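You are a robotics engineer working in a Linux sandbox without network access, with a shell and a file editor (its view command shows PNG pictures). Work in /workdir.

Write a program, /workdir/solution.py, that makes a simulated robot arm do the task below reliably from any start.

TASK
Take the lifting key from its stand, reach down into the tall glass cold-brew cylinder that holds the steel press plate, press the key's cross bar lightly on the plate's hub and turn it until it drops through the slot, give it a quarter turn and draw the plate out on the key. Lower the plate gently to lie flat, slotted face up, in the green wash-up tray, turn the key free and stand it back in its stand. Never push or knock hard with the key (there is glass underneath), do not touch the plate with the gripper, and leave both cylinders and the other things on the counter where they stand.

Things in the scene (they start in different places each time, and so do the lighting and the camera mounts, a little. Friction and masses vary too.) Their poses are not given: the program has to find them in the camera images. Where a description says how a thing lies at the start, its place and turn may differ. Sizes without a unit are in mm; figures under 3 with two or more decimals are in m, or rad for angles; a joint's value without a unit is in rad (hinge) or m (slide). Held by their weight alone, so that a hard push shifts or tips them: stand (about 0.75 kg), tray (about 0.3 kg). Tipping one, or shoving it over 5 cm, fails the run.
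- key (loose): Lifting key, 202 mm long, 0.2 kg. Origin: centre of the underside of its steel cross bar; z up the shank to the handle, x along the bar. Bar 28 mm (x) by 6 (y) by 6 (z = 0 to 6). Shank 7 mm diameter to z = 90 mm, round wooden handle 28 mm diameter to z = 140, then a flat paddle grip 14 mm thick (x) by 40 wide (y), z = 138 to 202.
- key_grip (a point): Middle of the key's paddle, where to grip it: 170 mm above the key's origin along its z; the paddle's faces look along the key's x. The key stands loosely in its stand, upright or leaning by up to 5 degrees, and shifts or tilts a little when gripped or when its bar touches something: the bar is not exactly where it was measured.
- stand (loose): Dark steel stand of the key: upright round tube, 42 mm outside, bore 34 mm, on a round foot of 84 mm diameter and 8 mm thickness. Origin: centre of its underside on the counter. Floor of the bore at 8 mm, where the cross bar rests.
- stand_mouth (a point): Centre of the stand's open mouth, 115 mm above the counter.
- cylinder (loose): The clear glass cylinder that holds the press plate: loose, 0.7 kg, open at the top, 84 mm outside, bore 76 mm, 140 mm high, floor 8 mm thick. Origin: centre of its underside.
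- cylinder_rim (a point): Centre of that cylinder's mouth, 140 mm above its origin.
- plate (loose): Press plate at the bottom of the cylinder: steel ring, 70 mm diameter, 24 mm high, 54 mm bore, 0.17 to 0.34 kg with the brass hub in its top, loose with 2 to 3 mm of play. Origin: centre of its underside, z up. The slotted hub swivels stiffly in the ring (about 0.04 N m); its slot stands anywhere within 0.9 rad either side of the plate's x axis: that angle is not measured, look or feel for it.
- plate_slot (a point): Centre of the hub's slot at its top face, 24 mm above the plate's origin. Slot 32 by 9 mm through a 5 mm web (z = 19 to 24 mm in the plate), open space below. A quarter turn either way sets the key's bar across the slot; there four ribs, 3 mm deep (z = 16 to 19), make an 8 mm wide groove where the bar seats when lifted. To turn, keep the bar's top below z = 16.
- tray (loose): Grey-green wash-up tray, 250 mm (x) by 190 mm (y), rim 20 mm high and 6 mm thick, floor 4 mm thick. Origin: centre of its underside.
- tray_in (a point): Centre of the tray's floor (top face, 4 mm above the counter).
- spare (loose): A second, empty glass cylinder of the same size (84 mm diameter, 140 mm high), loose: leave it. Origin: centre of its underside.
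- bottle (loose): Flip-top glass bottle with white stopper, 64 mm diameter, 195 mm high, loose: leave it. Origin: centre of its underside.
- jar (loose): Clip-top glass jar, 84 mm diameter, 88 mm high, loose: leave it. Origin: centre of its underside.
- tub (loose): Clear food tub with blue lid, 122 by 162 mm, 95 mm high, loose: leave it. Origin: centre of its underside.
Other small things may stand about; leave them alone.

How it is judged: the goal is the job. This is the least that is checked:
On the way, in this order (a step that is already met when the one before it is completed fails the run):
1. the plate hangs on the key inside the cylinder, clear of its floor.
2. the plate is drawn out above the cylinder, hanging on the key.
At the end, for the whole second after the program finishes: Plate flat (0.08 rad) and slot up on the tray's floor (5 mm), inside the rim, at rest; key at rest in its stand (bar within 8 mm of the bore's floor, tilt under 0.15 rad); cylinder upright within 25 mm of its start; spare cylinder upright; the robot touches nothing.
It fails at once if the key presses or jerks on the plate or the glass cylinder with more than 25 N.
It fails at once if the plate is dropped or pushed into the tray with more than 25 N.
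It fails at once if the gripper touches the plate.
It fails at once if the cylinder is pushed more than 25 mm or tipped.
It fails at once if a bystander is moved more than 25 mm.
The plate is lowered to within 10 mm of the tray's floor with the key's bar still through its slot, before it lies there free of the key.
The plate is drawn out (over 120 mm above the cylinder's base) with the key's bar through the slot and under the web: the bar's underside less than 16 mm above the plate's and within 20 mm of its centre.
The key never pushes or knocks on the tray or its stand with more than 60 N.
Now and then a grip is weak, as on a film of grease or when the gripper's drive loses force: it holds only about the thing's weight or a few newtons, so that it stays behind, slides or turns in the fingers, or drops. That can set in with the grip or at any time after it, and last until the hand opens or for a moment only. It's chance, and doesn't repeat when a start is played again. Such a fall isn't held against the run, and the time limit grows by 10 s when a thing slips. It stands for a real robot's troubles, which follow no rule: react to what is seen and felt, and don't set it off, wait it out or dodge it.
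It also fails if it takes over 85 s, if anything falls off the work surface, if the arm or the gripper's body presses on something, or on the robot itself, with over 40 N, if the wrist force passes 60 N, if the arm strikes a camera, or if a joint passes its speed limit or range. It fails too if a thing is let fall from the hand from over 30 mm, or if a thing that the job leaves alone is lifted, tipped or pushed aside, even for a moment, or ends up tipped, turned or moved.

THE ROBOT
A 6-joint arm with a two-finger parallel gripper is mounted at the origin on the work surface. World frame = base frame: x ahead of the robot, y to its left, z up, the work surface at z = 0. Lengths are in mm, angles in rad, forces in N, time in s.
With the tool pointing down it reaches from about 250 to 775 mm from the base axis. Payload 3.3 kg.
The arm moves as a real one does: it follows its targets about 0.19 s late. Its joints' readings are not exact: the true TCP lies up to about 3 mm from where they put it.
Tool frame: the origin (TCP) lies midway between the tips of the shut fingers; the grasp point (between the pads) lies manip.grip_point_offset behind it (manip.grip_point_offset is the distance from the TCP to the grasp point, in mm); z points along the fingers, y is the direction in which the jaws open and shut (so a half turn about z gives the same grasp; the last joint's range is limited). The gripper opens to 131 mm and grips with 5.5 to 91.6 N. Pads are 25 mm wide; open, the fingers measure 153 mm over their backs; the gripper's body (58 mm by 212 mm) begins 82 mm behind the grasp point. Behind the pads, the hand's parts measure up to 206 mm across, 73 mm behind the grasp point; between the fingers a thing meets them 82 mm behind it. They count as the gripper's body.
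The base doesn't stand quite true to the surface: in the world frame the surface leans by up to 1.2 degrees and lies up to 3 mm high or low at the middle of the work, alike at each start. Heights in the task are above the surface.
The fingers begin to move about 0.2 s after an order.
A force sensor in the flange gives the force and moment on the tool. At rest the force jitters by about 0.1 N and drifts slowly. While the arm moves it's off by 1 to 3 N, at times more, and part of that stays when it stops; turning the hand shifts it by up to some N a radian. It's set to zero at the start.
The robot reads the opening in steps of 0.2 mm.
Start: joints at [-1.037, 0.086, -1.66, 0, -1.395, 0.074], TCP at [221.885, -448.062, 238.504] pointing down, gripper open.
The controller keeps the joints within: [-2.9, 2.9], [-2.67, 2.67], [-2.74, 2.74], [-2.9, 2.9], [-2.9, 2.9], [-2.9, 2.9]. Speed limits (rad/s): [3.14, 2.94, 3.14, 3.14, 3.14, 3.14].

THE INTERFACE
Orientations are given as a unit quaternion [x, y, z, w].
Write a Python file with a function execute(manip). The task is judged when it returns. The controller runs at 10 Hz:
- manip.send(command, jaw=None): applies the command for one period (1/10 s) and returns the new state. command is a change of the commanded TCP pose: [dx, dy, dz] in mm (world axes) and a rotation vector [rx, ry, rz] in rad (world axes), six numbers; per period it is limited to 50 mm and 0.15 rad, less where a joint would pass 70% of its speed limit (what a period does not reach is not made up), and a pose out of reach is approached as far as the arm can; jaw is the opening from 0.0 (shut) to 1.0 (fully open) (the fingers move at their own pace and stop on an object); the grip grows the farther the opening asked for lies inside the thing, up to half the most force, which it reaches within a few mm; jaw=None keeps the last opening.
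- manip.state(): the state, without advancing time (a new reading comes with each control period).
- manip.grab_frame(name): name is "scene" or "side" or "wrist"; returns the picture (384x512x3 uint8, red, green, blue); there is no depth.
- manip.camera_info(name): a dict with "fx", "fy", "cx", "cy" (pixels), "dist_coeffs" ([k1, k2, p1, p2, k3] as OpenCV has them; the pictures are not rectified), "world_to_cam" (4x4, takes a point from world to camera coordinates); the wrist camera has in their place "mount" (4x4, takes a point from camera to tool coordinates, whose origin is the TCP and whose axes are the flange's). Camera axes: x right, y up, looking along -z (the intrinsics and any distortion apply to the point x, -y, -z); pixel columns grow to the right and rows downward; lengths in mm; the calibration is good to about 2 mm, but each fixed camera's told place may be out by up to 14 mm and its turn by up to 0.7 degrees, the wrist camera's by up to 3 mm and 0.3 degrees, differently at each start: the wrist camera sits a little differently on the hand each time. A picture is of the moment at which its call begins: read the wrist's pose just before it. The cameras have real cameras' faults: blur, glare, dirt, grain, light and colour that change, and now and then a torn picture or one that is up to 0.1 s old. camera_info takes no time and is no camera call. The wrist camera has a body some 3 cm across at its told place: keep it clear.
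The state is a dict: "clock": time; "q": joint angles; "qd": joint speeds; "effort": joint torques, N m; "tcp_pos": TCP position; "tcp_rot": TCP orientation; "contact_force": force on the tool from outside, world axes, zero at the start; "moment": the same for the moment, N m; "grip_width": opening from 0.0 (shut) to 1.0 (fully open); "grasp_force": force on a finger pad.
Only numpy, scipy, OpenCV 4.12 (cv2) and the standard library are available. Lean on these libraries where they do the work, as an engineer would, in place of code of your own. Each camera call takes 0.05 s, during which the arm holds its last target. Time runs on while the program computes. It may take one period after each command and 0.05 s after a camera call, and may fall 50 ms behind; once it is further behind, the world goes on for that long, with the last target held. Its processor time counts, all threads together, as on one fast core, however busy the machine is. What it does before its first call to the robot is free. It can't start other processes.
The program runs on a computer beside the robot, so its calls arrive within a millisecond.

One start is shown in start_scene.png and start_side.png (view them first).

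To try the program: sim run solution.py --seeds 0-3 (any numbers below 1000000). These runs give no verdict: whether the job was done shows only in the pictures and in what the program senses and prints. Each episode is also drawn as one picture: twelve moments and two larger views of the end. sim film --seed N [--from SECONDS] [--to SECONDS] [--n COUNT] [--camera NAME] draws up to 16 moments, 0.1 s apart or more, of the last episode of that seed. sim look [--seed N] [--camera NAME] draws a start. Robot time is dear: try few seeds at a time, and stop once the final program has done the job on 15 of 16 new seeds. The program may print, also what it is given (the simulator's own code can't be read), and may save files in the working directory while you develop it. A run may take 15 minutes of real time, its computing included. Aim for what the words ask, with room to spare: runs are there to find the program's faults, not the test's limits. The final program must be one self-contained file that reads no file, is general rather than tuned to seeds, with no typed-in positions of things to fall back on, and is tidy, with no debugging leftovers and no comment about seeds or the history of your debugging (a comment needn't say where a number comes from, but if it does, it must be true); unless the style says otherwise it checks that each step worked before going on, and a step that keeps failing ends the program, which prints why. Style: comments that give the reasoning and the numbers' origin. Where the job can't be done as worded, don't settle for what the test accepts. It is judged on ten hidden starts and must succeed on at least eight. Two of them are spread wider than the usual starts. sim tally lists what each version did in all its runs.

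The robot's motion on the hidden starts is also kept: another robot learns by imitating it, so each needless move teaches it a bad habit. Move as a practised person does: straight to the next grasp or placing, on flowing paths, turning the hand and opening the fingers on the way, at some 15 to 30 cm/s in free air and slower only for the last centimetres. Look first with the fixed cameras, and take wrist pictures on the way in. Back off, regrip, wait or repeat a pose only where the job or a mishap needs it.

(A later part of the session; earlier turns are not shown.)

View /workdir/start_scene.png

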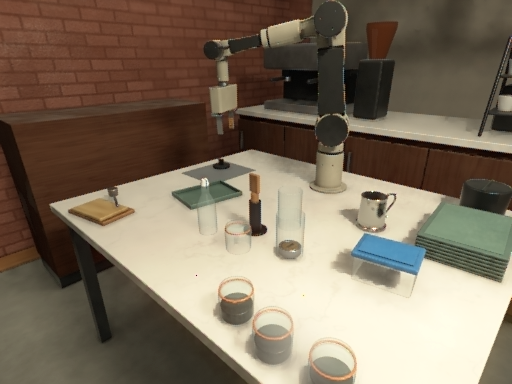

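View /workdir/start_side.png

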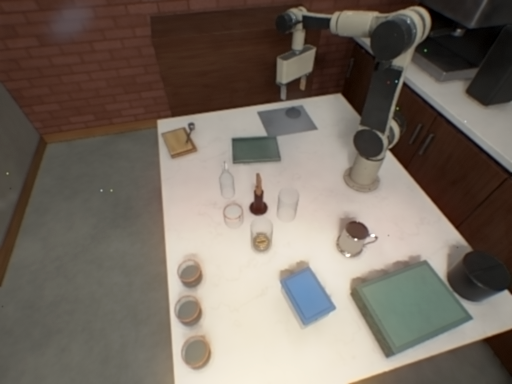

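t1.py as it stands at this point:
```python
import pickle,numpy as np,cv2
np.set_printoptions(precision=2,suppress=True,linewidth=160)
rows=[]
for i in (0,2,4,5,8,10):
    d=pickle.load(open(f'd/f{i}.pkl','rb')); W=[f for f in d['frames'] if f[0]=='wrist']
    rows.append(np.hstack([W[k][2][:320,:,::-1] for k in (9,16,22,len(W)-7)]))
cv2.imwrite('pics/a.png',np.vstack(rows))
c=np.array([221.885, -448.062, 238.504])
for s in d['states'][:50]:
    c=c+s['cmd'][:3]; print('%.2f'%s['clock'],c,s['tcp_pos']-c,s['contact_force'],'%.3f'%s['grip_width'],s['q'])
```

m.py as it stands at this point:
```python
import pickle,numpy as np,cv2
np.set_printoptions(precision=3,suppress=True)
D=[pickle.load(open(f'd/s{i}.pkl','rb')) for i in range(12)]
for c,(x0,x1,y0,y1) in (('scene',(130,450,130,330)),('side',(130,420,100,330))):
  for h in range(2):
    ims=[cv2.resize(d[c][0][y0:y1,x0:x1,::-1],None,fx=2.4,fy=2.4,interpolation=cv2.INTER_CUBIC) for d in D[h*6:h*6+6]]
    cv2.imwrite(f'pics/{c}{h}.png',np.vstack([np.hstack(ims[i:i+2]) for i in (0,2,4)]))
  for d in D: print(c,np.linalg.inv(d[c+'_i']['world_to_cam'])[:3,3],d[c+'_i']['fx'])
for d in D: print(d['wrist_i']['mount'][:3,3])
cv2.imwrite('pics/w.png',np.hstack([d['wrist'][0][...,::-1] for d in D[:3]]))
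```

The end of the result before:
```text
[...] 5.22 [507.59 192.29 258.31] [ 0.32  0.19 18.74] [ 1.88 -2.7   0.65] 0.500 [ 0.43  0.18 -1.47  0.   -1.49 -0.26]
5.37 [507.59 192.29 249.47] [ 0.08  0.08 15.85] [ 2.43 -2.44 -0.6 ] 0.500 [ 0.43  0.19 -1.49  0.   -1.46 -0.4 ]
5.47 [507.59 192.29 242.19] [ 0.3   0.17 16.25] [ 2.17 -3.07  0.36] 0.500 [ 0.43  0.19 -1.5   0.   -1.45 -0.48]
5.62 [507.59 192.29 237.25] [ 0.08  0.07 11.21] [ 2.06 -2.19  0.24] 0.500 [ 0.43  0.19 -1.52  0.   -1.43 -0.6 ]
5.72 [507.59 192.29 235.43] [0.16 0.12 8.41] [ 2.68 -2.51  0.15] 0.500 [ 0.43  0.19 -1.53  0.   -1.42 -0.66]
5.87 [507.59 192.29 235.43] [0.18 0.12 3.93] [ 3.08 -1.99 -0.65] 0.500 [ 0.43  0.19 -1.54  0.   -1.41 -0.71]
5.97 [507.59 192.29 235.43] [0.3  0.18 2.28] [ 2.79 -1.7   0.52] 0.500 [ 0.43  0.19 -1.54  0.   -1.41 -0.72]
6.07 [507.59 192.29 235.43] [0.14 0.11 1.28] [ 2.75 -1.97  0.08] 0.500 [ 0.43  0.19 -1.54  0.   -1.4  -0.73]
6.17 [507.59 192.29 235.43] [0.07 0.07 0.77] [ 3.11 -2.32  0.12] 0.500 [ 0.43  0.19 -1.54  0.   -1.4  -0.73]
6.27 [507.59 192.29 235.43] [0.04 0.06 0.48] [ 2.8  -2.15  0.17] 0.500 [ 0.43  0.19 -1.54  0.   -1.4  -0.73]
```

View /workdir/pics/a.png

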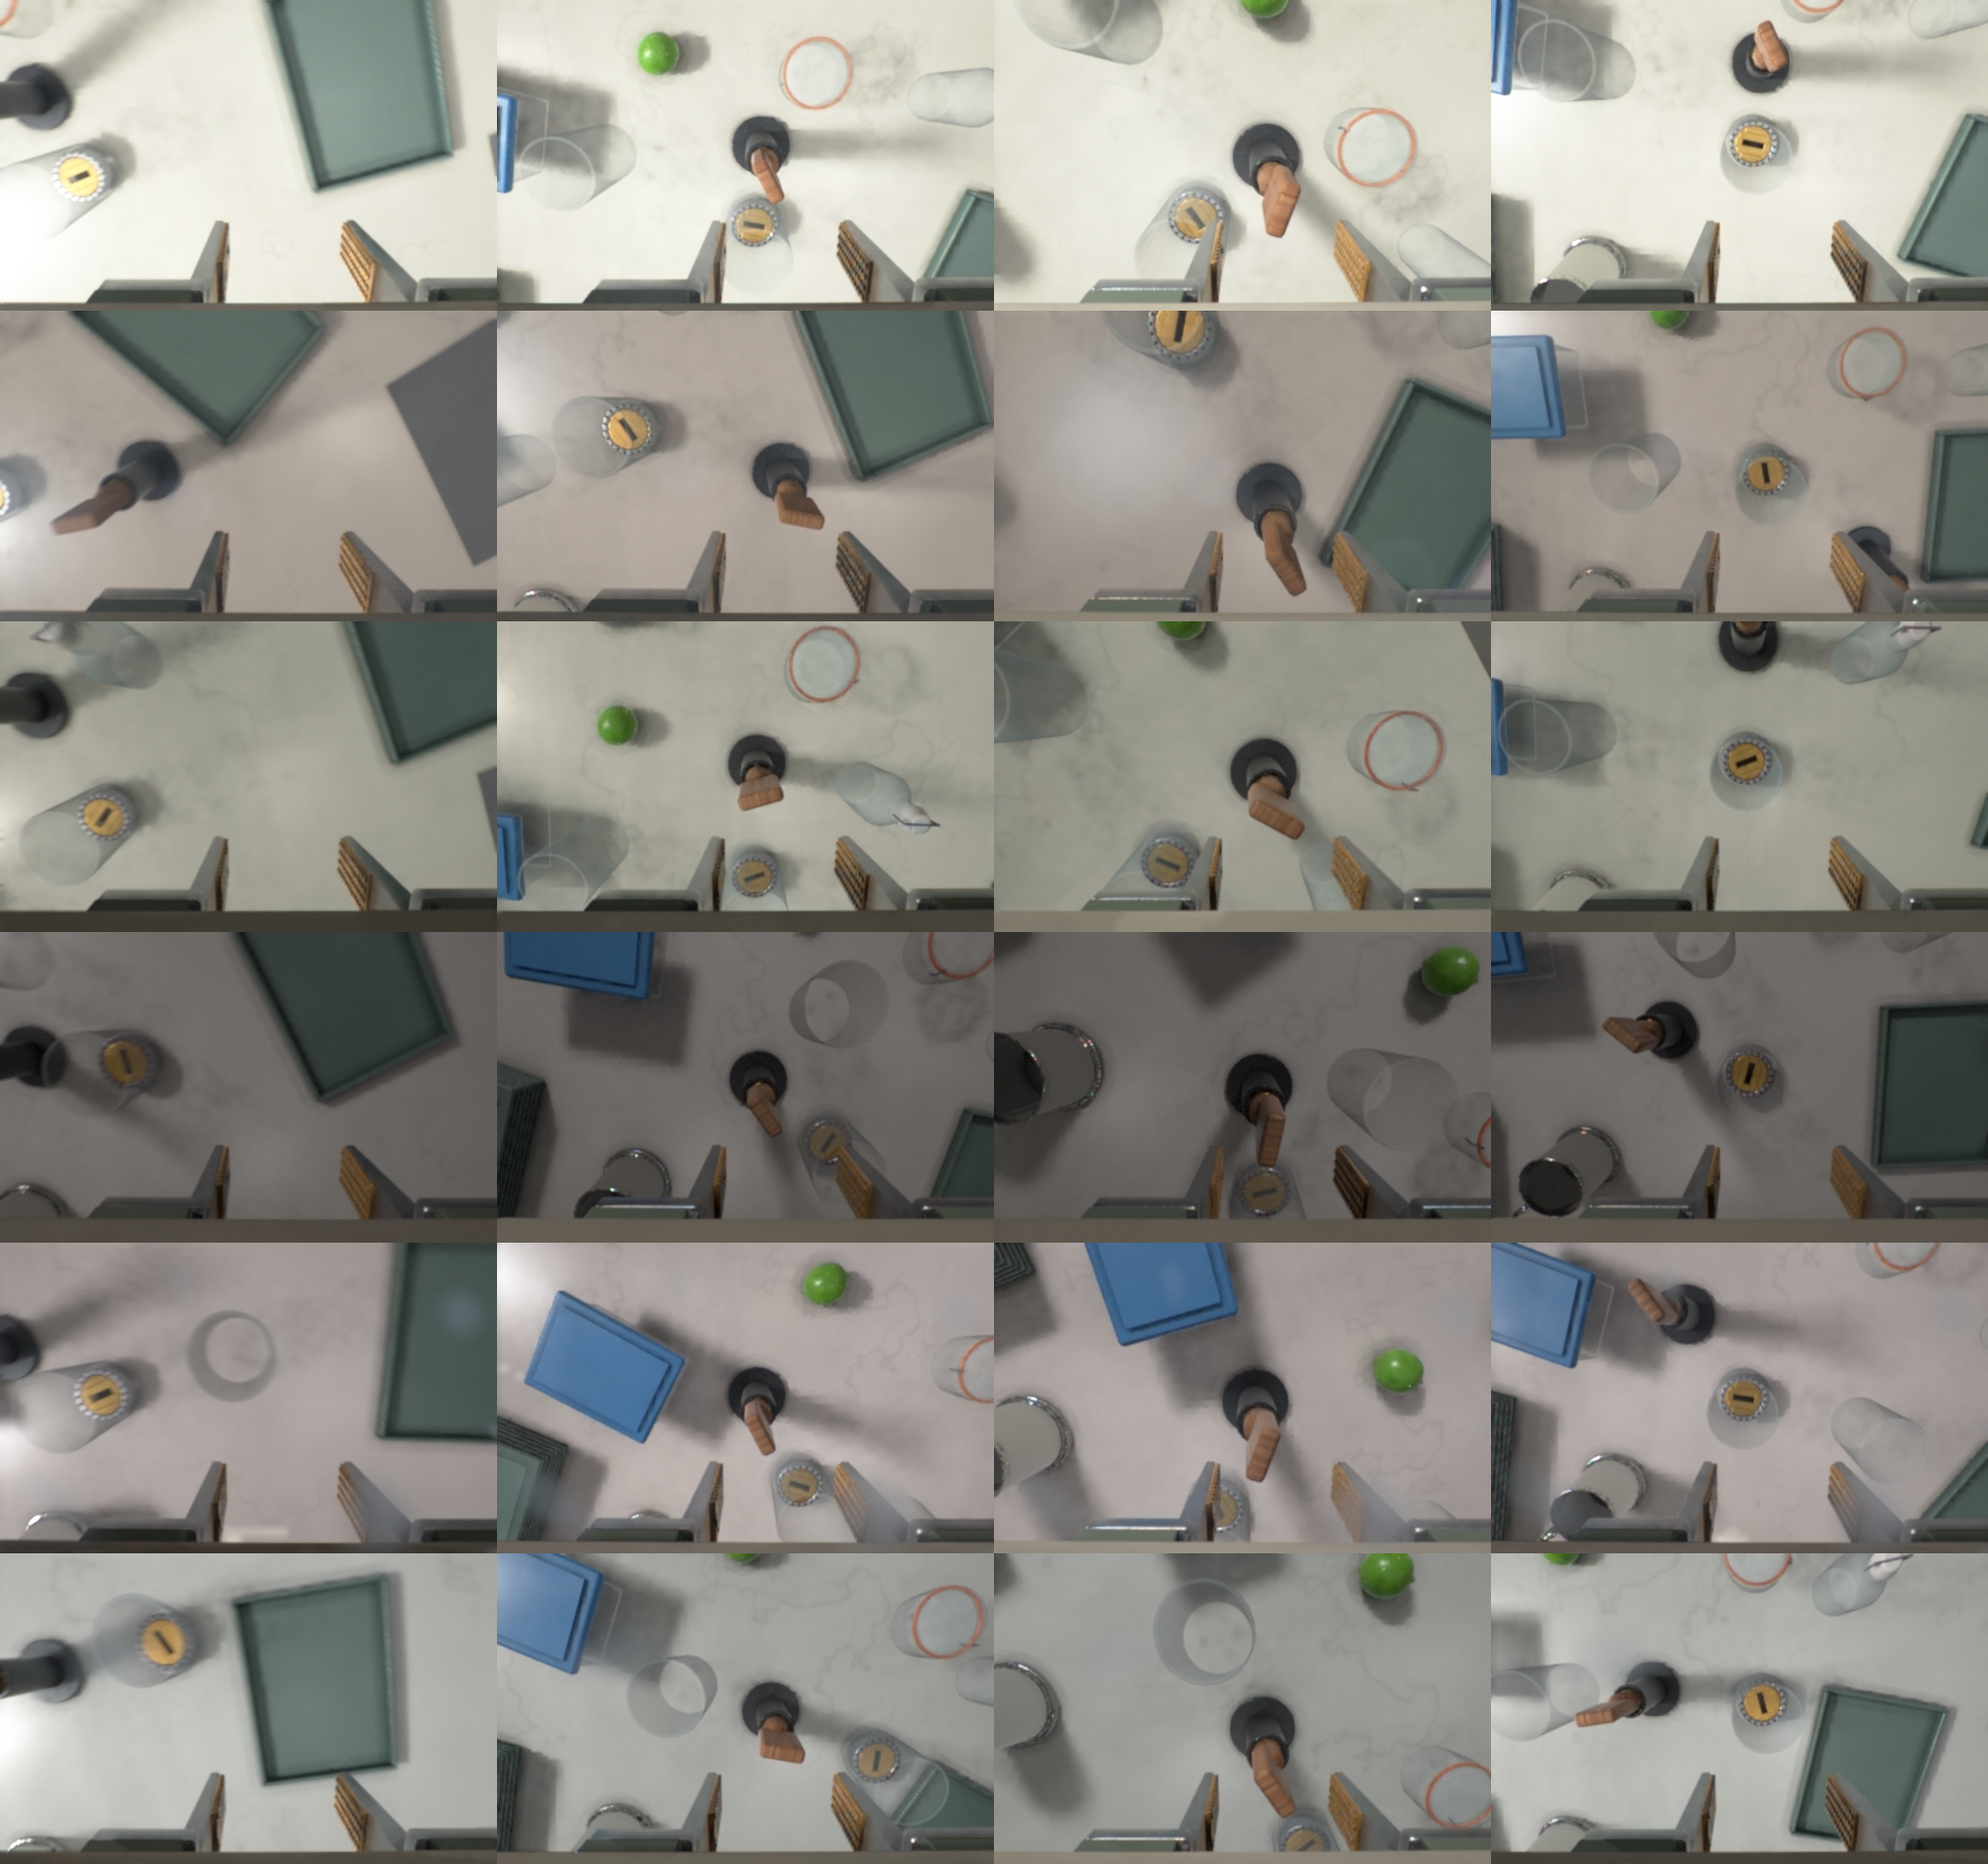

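```bash
cd /workdir; cat > t1.py <<'E'
import pickle,numpy as np,cv2
rows=[]
z=lambda a:cv2.resize(a,None,fx=3,fy=3,interpolation=cv2.INTER_CUBIC)
for i in (0,4,5,8):
    d=pickle.load(open(f'd/f{i}.pkl','rb')); W=[f for f in d['frames'] if f[0]=='wrist']
    a=W[22][2][120:270,220:350,::-1]; b=W[-1][2][100:250,215:345,::-1]
    f=W[22][2].astype(np.float32); f/=np.median(f[:300].reshape(-1,3),0); w=np.clip((f[...,0]-f[...,2])*400+60,0,255).astype(np.uint8)[120:270,220:350]
    rows.append(np.hstack([z(a),z(np.dstack([w]*3)),z(b),z(W[0][2][200:350,110:240,::-1]),z(W[0][2][200:350,370:500,::-1])]))
cv2.imwrite('pics/a.png',np.vstack(rows))
print([(f[0],round(f[1]['clock'],3)) for f in d['frames']][:8])
E
python3 t1.py
```

View /workdir/pics/a.png

```text
[('scene', 0.0), ('side', 0.05), ('wrist', 0.2), ('wrist', 0.45), ('wrist', 0.7), ('wrist', 0.95), ('wrist', 1.2), ('wrist', 1.45)]
```

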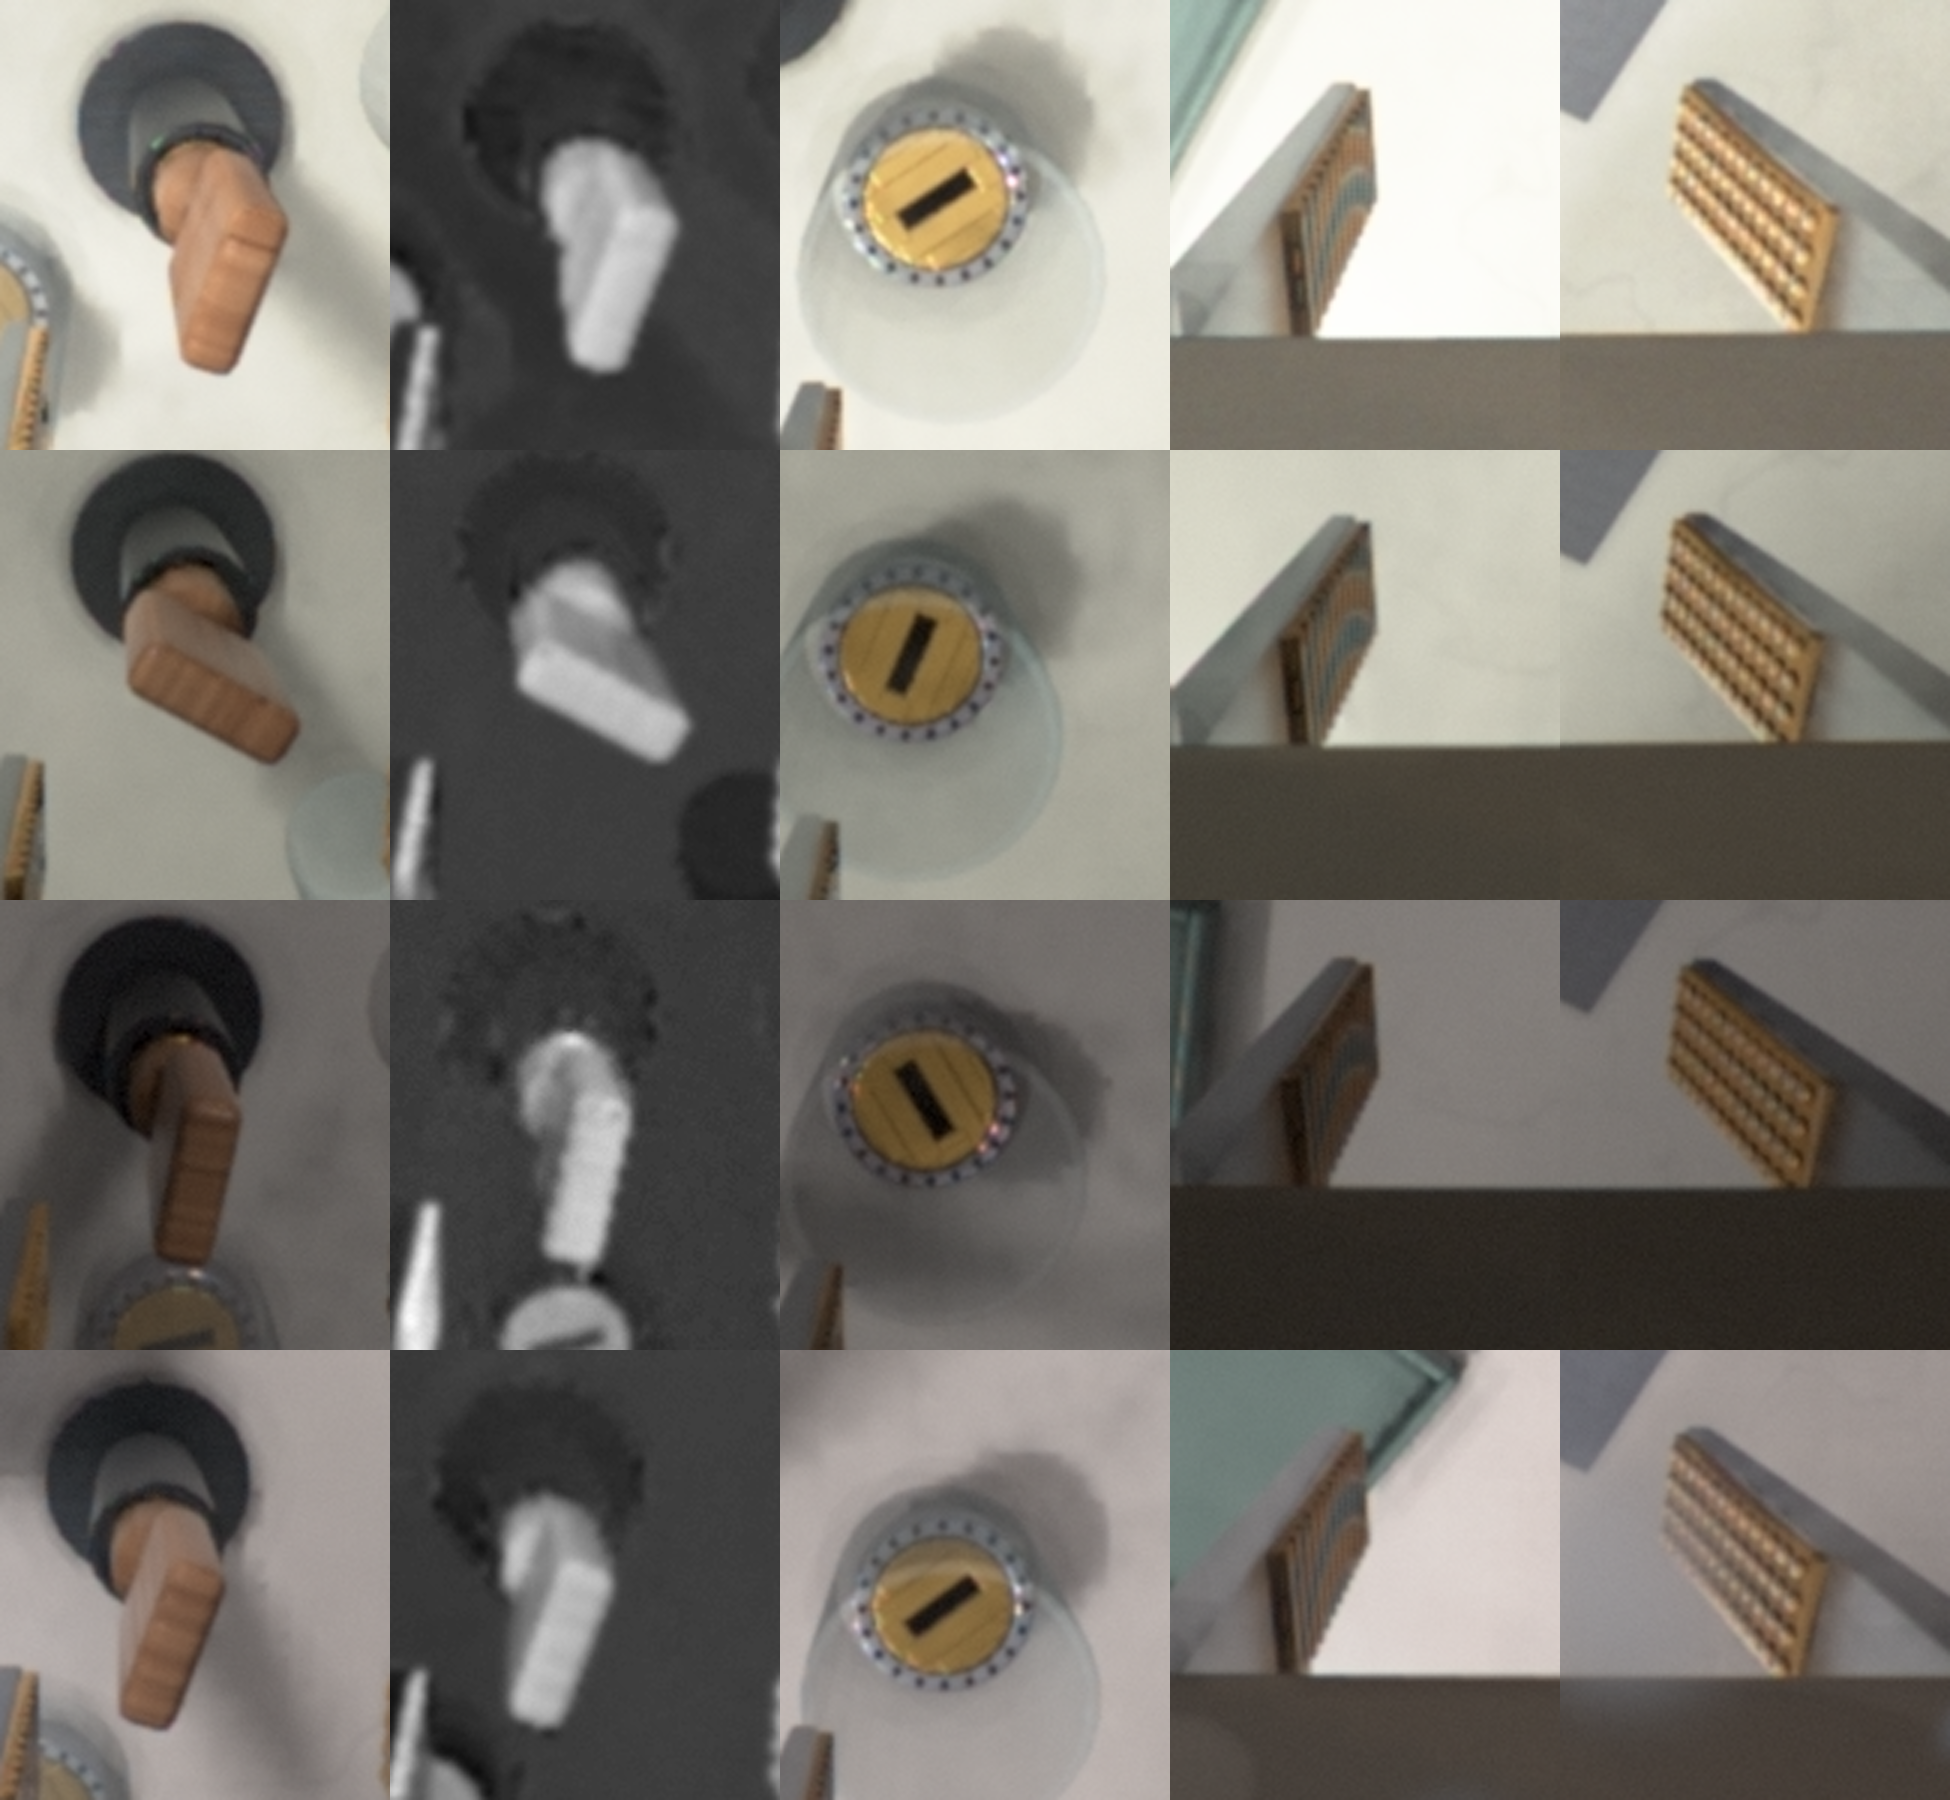

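```bash
cd /workdir; cat > vis1.py <<'E'
import numpy as np, cv2
from itertools import product
from scipy.optimize import least_squares
from scipy.spatial.transform import Rotation as Rot
cv2.setNumThreads(1)
FLIP=np.diag([1.,-1,-1,1])
def pose(t=(0,0,0),rotvec=(0,0,0)):
    T=np.eye(4); T[:3,:3]=cv2.Rodrigues(np.array(rotvec,float))[0]; T[:3,3]=t; return T
def apply(T,P): return np.asarray(P)@T[:3,:3].T+T[:3,3]
inv=np.linalg.inv
def upright(x,y,z,yaw=0,a=0,b=0): return pose((x,y,z),(a,b,0))@pose(rotvec=(0,0,yaw))
def tcp(st):
    T=pose(st['tcp_pos']); T[:3,:3]=Rot.from_quat(st['tcp_rot']).as_matrix(); return T
def disc(r,*zs,n=32):
    a=np.arange(n)*2*np.pi/n
    return np.vstack([np.c_[r*np.cos(a),r*np.sin(a),np.full(n,z)] for z in zs])
def box(xs,ys,zs,r=0):
    if not r: return np.array(list(product(xs,ys,zs)),float)
    c=box(*[(lo+r,hi-r) for lo,hi in (xs,ys,zs)])
    d=np.array([v for v in product((-1,0,1),repeat=3) if any(v)],float); d/=np.linalg.norm(d,axis=1)[:,None]
    return (c[:,None]+r*d).reshape(-1,3)
class View:
    def __init__(s,img,info,w2c):
        s.img=img; s.T=FLIP@w2c
        s.f=np.array([info['fx'],info['fy']]); s.pp=np.array([info['cx'],info['cy']]); s.k=info['dist_coeffs']
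        f=cv2.GaussianBlur(img.astype(np.float32),(0,0),.7)
        white=np.percentile(f[:300:6,::6].reshape(-1,3),60,axis=0).astype(np.float32)
        r,g,b=cv2.split(f/white)
        s.light=(r+g+b)/3; s.warm=(r-b)/(s.light+.5); s.dark=1-s.light; s.r,s.g,s.b=r,g,b
    def project(s,P,T=None):
        q=apply(s.T if T is None else s.T@T,P)
        n=q[...,:2]/q[...,2:]
        r2=np.minimum((n*n).sum(-1,keepdims=True),2)
        return n*(1+r2*(s.k[0]+r2*s.k[1]))*s.f+s.pp
def sample(f,uv): return cv2.remap(f,uv.astype(np.float32),None,cv2.INTER_LINEAR,borderMode=cv2.BORDER_REPLICATE)
def hull(v,P,T):
    uv=v.project(P,T).astype(np.float32); i=cv2.convexHull(uv,returnPoints=False)[:,0]; return P[i],uv[i]
def outline(v,P,T,step=2.):
    Q,uv=hull(v,P,T); Q=np.vstack([Q,Q[:1]]); uv=np.vstack([uv,uv[:1]])
    d=np.diff(uv,axis=0); ln=np.hypot(*d.T)+1e-9; cum=np.r_[0,np.cumsum(ln)]
    s=np.arange(step/2,cum[-1],step); i=np.searchsorted(cum,s)-1; u=((s-cum[i])/ln[i])[:,None]
    return Q[i]*(1-u)+Q[i+1]*u, d[i,::-1]*[1,-1]/ln[i,None]
def inside(poly,uv,m):
    d=np.roll(poly,-1,0)-poly; n=d[:,::-1]*[1,-1]/(np.hypot(*d.T)[:,None]+1e-9)
    return (uv@n.T-(poly*n).sum(1)).max(1)<m
def edges(f,uv,n,reach):
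    t=np.arange(-reach-1,reach+1.01,.5)
    p=sample(f,uv[:,None]+t[:,None]*n[:,None]); g=p[:,:-4]-p[:,4:]; t=t[2:-2]
    j=(g*(1-.4*(t/reach)**2)).argmax(1); k=np.arange(len(j))
    for _ in range(2):
        j=np.clip(j,1,len(t)-2); j=j+np.c_[g[k,j-1],g[k,j],g[k,j+1]].argmax(1)-1
    ok=(j>0)&(j<len(t)-1); j=np.clip(j,1,len(t)-2)
    a,b,c=g[k,j-1],g[k,j],g[k,j+1]
    return t[j]+np.clip(.25*(a-c)/np.minimum(a-2*b+c,-1e-6),-.5,.5),b*ok
DBG=[]
def fit(v,parts,place,x0,sd,hide=(),reaches=(6,3,2),start=None):
    """parts: (vertices, feature, min contrast, keep(P,uv) or None)"""
    x0=np.array(x0,float); sd=np.array(sd,float); x=x0.copy() if start is None else np.array(start,float)
    for reach in reaches:
        T=place(x); O=[]
        for P,f,c,cover in parts:
            Q,n=outline(v,P,T); uv=v.project(Q,T)
            ok=(uv[:,0]>5)&(uv[:,0]<506)&(uv[:,1]>5)&(uv[:,1]<302)
            for h in [hull(v,C,T)[1] for C in cover]+list(hide): ok&=~inside(h,uv,1.5)
            if not ok.any(): continue
            Q,n,uv=Q[ok],n[ok],uv[ok]; t,g=edges(f,uv,n,reach)
            O.append((Q,n,uv+t[:,None]*n,np.clip(g/c-.5,0,1)))
        if not O: return x0,0.
        Q,n,e,w=map(np.concatenate,zip(*O))
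        gap=lambda x:((v.project(Q,place(x))-e)*n).sum(1)
        for scale in (reach/2,reach/4):
            k=np.sqrt(w/(1+(gap(x)/scale)**2))
            x=least_squares(lambda x:np.r_[k*gap(x),(x-x0)/sd],x,method='lm',x_scale=sd,max_nfev=4*(len(x)+1),xtol=1e-4,ftol=1e-3).x
    good=(abs(gap(x))<1)&(w>.2)
    DBG[:]=[v.project(Q,place(x)),e,good]
    return x,good.mean()
def draw(v,c,h=45,z=4):
    c=np.round(c).astype(int); im=cv2.getRectSubPix(v.img[...,::-1].copy(),(2*h+1,2*h+1),tuple(map(float,c)))
    im=cv2.resize(im,None,fx=z,fy=z,interpolation=cv2.INTER_CUBIC)
    im=np.clip(im*(200/np.percentile(v.img,70)),0,255).astype(np.uint8)
    for p,e,g in zip(*DBG):
        cv2.circle(im,tuple(((p-c+h+.5)*z).astype(int)),1,(0,255,0) if g else (0,0,255),-1)
    return im
PADDLE=box((-7,7),(-20,20),(138,202),3); HANDLE=disc(14,90,140); BAR=box((-14,14),(-3,3),(0,6)); SHANK=disc(3.5,6,90,n=12)
FOOT=disc(42,0,8,n=48); TUBE=disc(21,8,115); HUB=disc(27,0,n=48); SLOT=box((-16,16),(-4.5,4.5),(0,))
E
cat > t2.py <<'E'
from vis1 import *
import pickle,time
np.set_printoptions(precision=2,suppress=True,linewidth=160)
ims=[];X=[]
for i in range(12):
    d=pickle.load(open(f'd/s{i}.pkl','rb')); I=d['wrist_i']; M=I['mount']
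    v=View(np.median(d['wrist'],0).astype(np.uint8),I,inv(M))
    g=65.5
    L=box((-12.5,12.5),(-g-3,-g),(-40,0)); R=box((-12.5,12.5),(g,g+3),(-40,0))
    c=pose(M[:3,3])
    x,q=fit(v,[(L,v.warm,.05,[]),(R,v.warm,.05,[])],lambda x:c@pose(x[:3],x[3:])@inv(c),np.zeros(6),[2,2,2,.003,.003,.003],reaches=(8,4,3,2))
    print(i,x[:3],np.degrees(x[3:]),q)
    ims+=[draw(v,(160,270)),draw(v,(435,270))]
cv2.imwrite('pics/a.png',np.vstack([np.hstack(ims[k:k+4]) for k in (0,4,8,12)]))
E
python3 t2.py
```

View /workdir/pics/a.png

```text
0 [ 1.43  1.62 -4.08] [ 0.12 -0.02 -0.21] 0.3769633507853403
1 [-1.29  0.35 -0.38] [ 0.01 -0.05 -0.02] 0.27472527472527475
2 [-0.32  0.89 -3.28] [-0.07 -0.05  0.04] 0.32432432432432434
3 [-1.85 -0.23 -4.9 ] [-0.16 -0.05  0.11] 0.2840909090909091
4 [-2.17  0.16 -1.92] [-0.02 -0.02 -0.1 ] 0.4
5 [-0.79  0.98 -2.73] [-0.06 -0.01 -0.06] 0.41081081081081083
6 [-1.88  0.19 -1.27] [ 0.   -0.02 -0.04] 0.21666666666666667
7 [ 2.07 -0.7  -4.8 ] [-0.04 -0.04  0.06] 0.32142857142857145
8 [-3.56 -0.67 -3.77] [-0.14 -0.08  0.09] 0.4161849710982659
9 [-4.41  3.69  0.72] [-0.14 -0.04  0.  ] 0.26436781609195403
10 [ 0.68 -0.48 -0.58] [ 0.08  0.01 -0.1 ] 0.32460732984293195
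11 [ 2.65 -0.02 -2.07] [ 0.    0.02 -0.03] 0.21354166666666666
```

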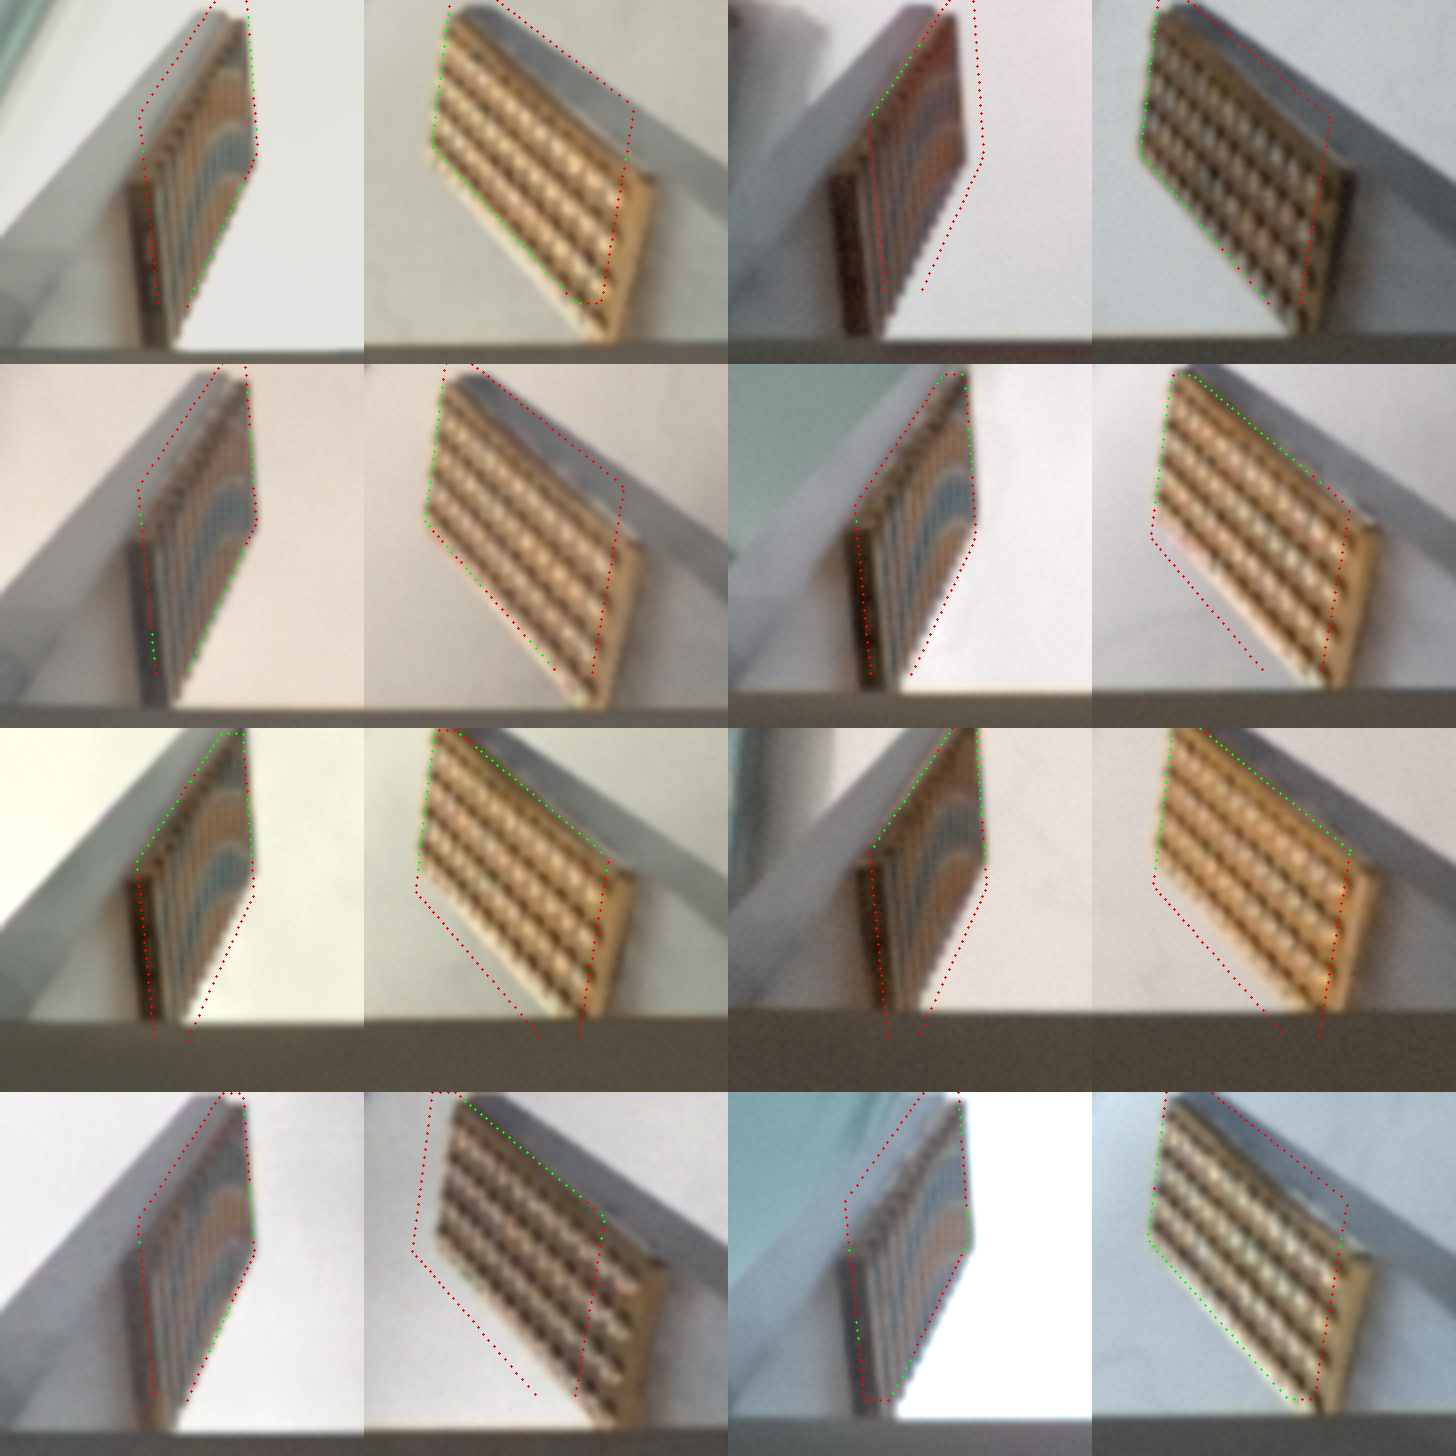

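```bash
cd /workdir; cat > t2.py <<'E'
from vis1 import *
import pickle,time
np.set_printoptions(precision=2,suppress=True,linewidth=160)
V=[];Ms=[]
for i in range(12):
    d=pickle.load(open(f'd/s{i}.pkl','rb')); I=d['wrist_i']; M=I['mount']
    V.append(View(d['wrist'][0],I,inv(M)))
c=pose(M[:3,3])
place=lambda x:c@pose(x[:3],x[3:])@inv(c)
def segs(p):
    g,w,w2,bz,ox,oy,ox2,oy2=p; S=[]
    for s in(1,-1):
        for a,b in (((-w+2,s*g,0),(w-2,s*g,0)),((-w-(w2-w)*.8,s*g,-28),(-w-(w2-w)*.1,s*g,-3.5)),((ox,s*oy,-4),(ox2,s*oy2,-36))):
            S.append((a,b)[::s])
    S.append(((29,-60,bz),(29,-20,bz)));S.append(((29,-15,bz),(29,25,bz)))
    return np.array(S,float)
u=np.linspace(0,1,12)[:,None,None]
pts=lambda p:(segs(p)[:,0]*(1-u)+segs(p)[:,1]*u).transpose(1,0,2)
p0=np.array([65.5,10,10,-108,10,70,10,74]); p=p0.copy(); X=np.zeros((12,6)); sd=np.array([1.5]*3+[.0025]*3)
for reach in (9,7,5,3,2,2):
    O=[]
    for v,x in zip(V,X):
        uv=v.project(pts(p),place(x)); d=uv[:,-1]-uv[:,0]; n=d[:,::-1]*[1,-1]/np.hypot(*d.T)[:,None]
        n=np.repeat(n,12,0); uv=uv.reshape(-1,2); t,g=edges(v.r-2*v.b,uv,n,reach); O.append((n,uv+t[:,None]*n,np.clip(g/.1-.5,0,1)))
    def res(z):
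        P=pts(z[:8]).reshape(-1,3); Xs=z[8:].reshape(12,6)
        return np.r_[np.concatenate([((v.project(P,place(x))-e)*n).sum(1)*w for v,x,(n,e,w) in zip(V,Xs,O)]),(Xs/sd).ravel()*.5,(z[:8]-p0)/3]
    z=least_squares(res,np.r_[p,X.ravel()],loss='soft_l1',f_scale=.7,x_scale=np.r_[np.ones(8),np.tile(sd,12)],max_nfev=10).x; p=z[:8];X=z[8:].reshape(12,6); print(p)
ims=[]
r=res(z)[:12*96].reshape(12,8,12)
for v,x,o,ri in zip(V,X,O,r):
    print(x[:3],np.degrees(x[3:]),np.median(ri,1),(o[2]>.2).mean(), apply(place(x),[0,0,158]))
    DBG[:]=[v.project(pts(p).reshape(-1,3),place(x)),o[1],(abs(ri.ravel())<1)&(o[2]>.2)]
    ims+=[draw(v,(160,270)),draw(v,(435,270))]
print(segs(p))
cv2.imwrite('pics/a.png',np.vstack([np.hstack(ims[k:k+4]) for k in (0,4,8,12)]))
E
python3 t2.py
```

View /workdir/pics/a.png

```text
[  66.42   11.64   12.11 -107.06   11.14   71.11   10.41   74.89]
[  66.5    12.22   11.92 -106.16    9.3    74.8     7.81   79.3 ]
[  66.45   12.14   11.76 -105.95    7.82   77.13    8.23   78.81]
[  66.44   12.07   11.76 -105.94    8.02   76.86    8.21   78.87]
[  66.45   12.07   11.76 -105.94    8.04   76.82    8.17   78.9 ]
[  66.45   12.08   11.75 -105.95    8.03   76.84    8.15   78.91]
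[-1.14  1.36 -1.34] [ 0.06 -0.15 -0.43] [-0.21  0.84  0.26  0.39  0.01  0.4  -0.21  0.25] 0.9791666666666666 [ -1.87   1.62 156.47]
[-0.76 -0.71 -0.68] [ 0.14 -0.19 -0.09] [-0.05 -0.93 -0.51  0.14 -0.43 -0.13 -0.02 -0.05] 0.9479166666666666 [ -1.88  -1.42 157.09]
[-1.99  1.59 -0.06] [-0.07 -0.    0.05] [-0.29  0.52  0.17  0.29 -0.35 -0.03 -0.16  0.24] 0.9895833333333334 [ -2.03   1.92 157.91]
[ 0.24  1.15 -1.66] [ 0.06  0.04 -0.14] [-0.21  0.78  0.14  0.38 -0.35  0.   -0.15  0.25] 0.8541666666666666 [  0.5    0.99 156.41]
[0.51 1.34 1.61] [ 0.14  0.1  -0.24] [-0.36  0.49  0.15  0.4  -0.51 -0.05 -0.23  0.23] 0.9895833333333334 [  1.19   0.82 159.8 ]
[1.75 1.99 0.44] [0.   0.2  0.04] [-0.33  0.77  0.01  0.32 -0.39 -0.05 -0.16  0.35] 0.96875 [  2.95   1.92 158.73]
[ 0.33  1.95 -2.39] [ 0.07 -0.18 -0.15] [-0.03 -0.99 -0.43  0.26 -0.49 -0.11 -0.    0.02] 0.9895833333333334 [ -0.72   1.76 155.37]
[ 0.14  0.55 -1.08] [ 0.09 -0.03 -0.17] [-0.23  0.7   0.11  0.47 -0.43  0.   -0.3   0.23] 0.8541666666666666 [  0.03   0.25 156.91]
[-0.55  0.34 -1.04] [-0.05 -0.02  0.09] [-0.41  0.41  0.14  0.43 -0.21  0.   -0.1   0.16] 0.8645833333333334 [ -0.7    0.53 156.92]
[-0.39  2.32 -1.4 ] [ 0.    0.22 -0.09] [-0.19  0.42 -0.07  0.18 -0.46 -0.12 -0.21  0.23] 0.9791666666666666 [  0.98   2.41 156.92]
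[-1.53 -0.71  0.79] [ 0.12  0.03 -0.14] [-0.38  0.71  0.26  0.24 -0.21  0.05 -0.14  0.15] 0.9375 [ -1.27  -1.21 158.88]
[-1.99  2.27  0.55] [-0.01 -0.12  0.06] [-0.16 -0.52 -0.19  0.22 -0.36  0.   -0.07  0.11] 0.84375 [ -2.72   2.25 158.38]
[[[ -10.08   66.45    0.  ]
  [  10.08   66.45    0.  ]]

 [[ -11.82   66.45  -28.  ]
  [ -12.05   66.45   -3.5 ]]

 [[   8.03   76.84   -4.  ]
  [   8.15   78.91  -36.  ]]

 [[  10.08  -66.45    0.  ]
  [ -10.08  -66.45    0.  ]]

 [[ -12.05  -66.45   -3.5 ]
  [ -11.82  -66.45  -28.  ]]

 [[   8.15  -78.91  -36.  ]
  [   8.03  -76.84   -4.  ]]

 [[  29.    -60.   -105.95]
  [  29.    -20.   -105.95]]

 [[  29.    -15.   -105.95]
  [  29.     25.   -105.95]]]
```

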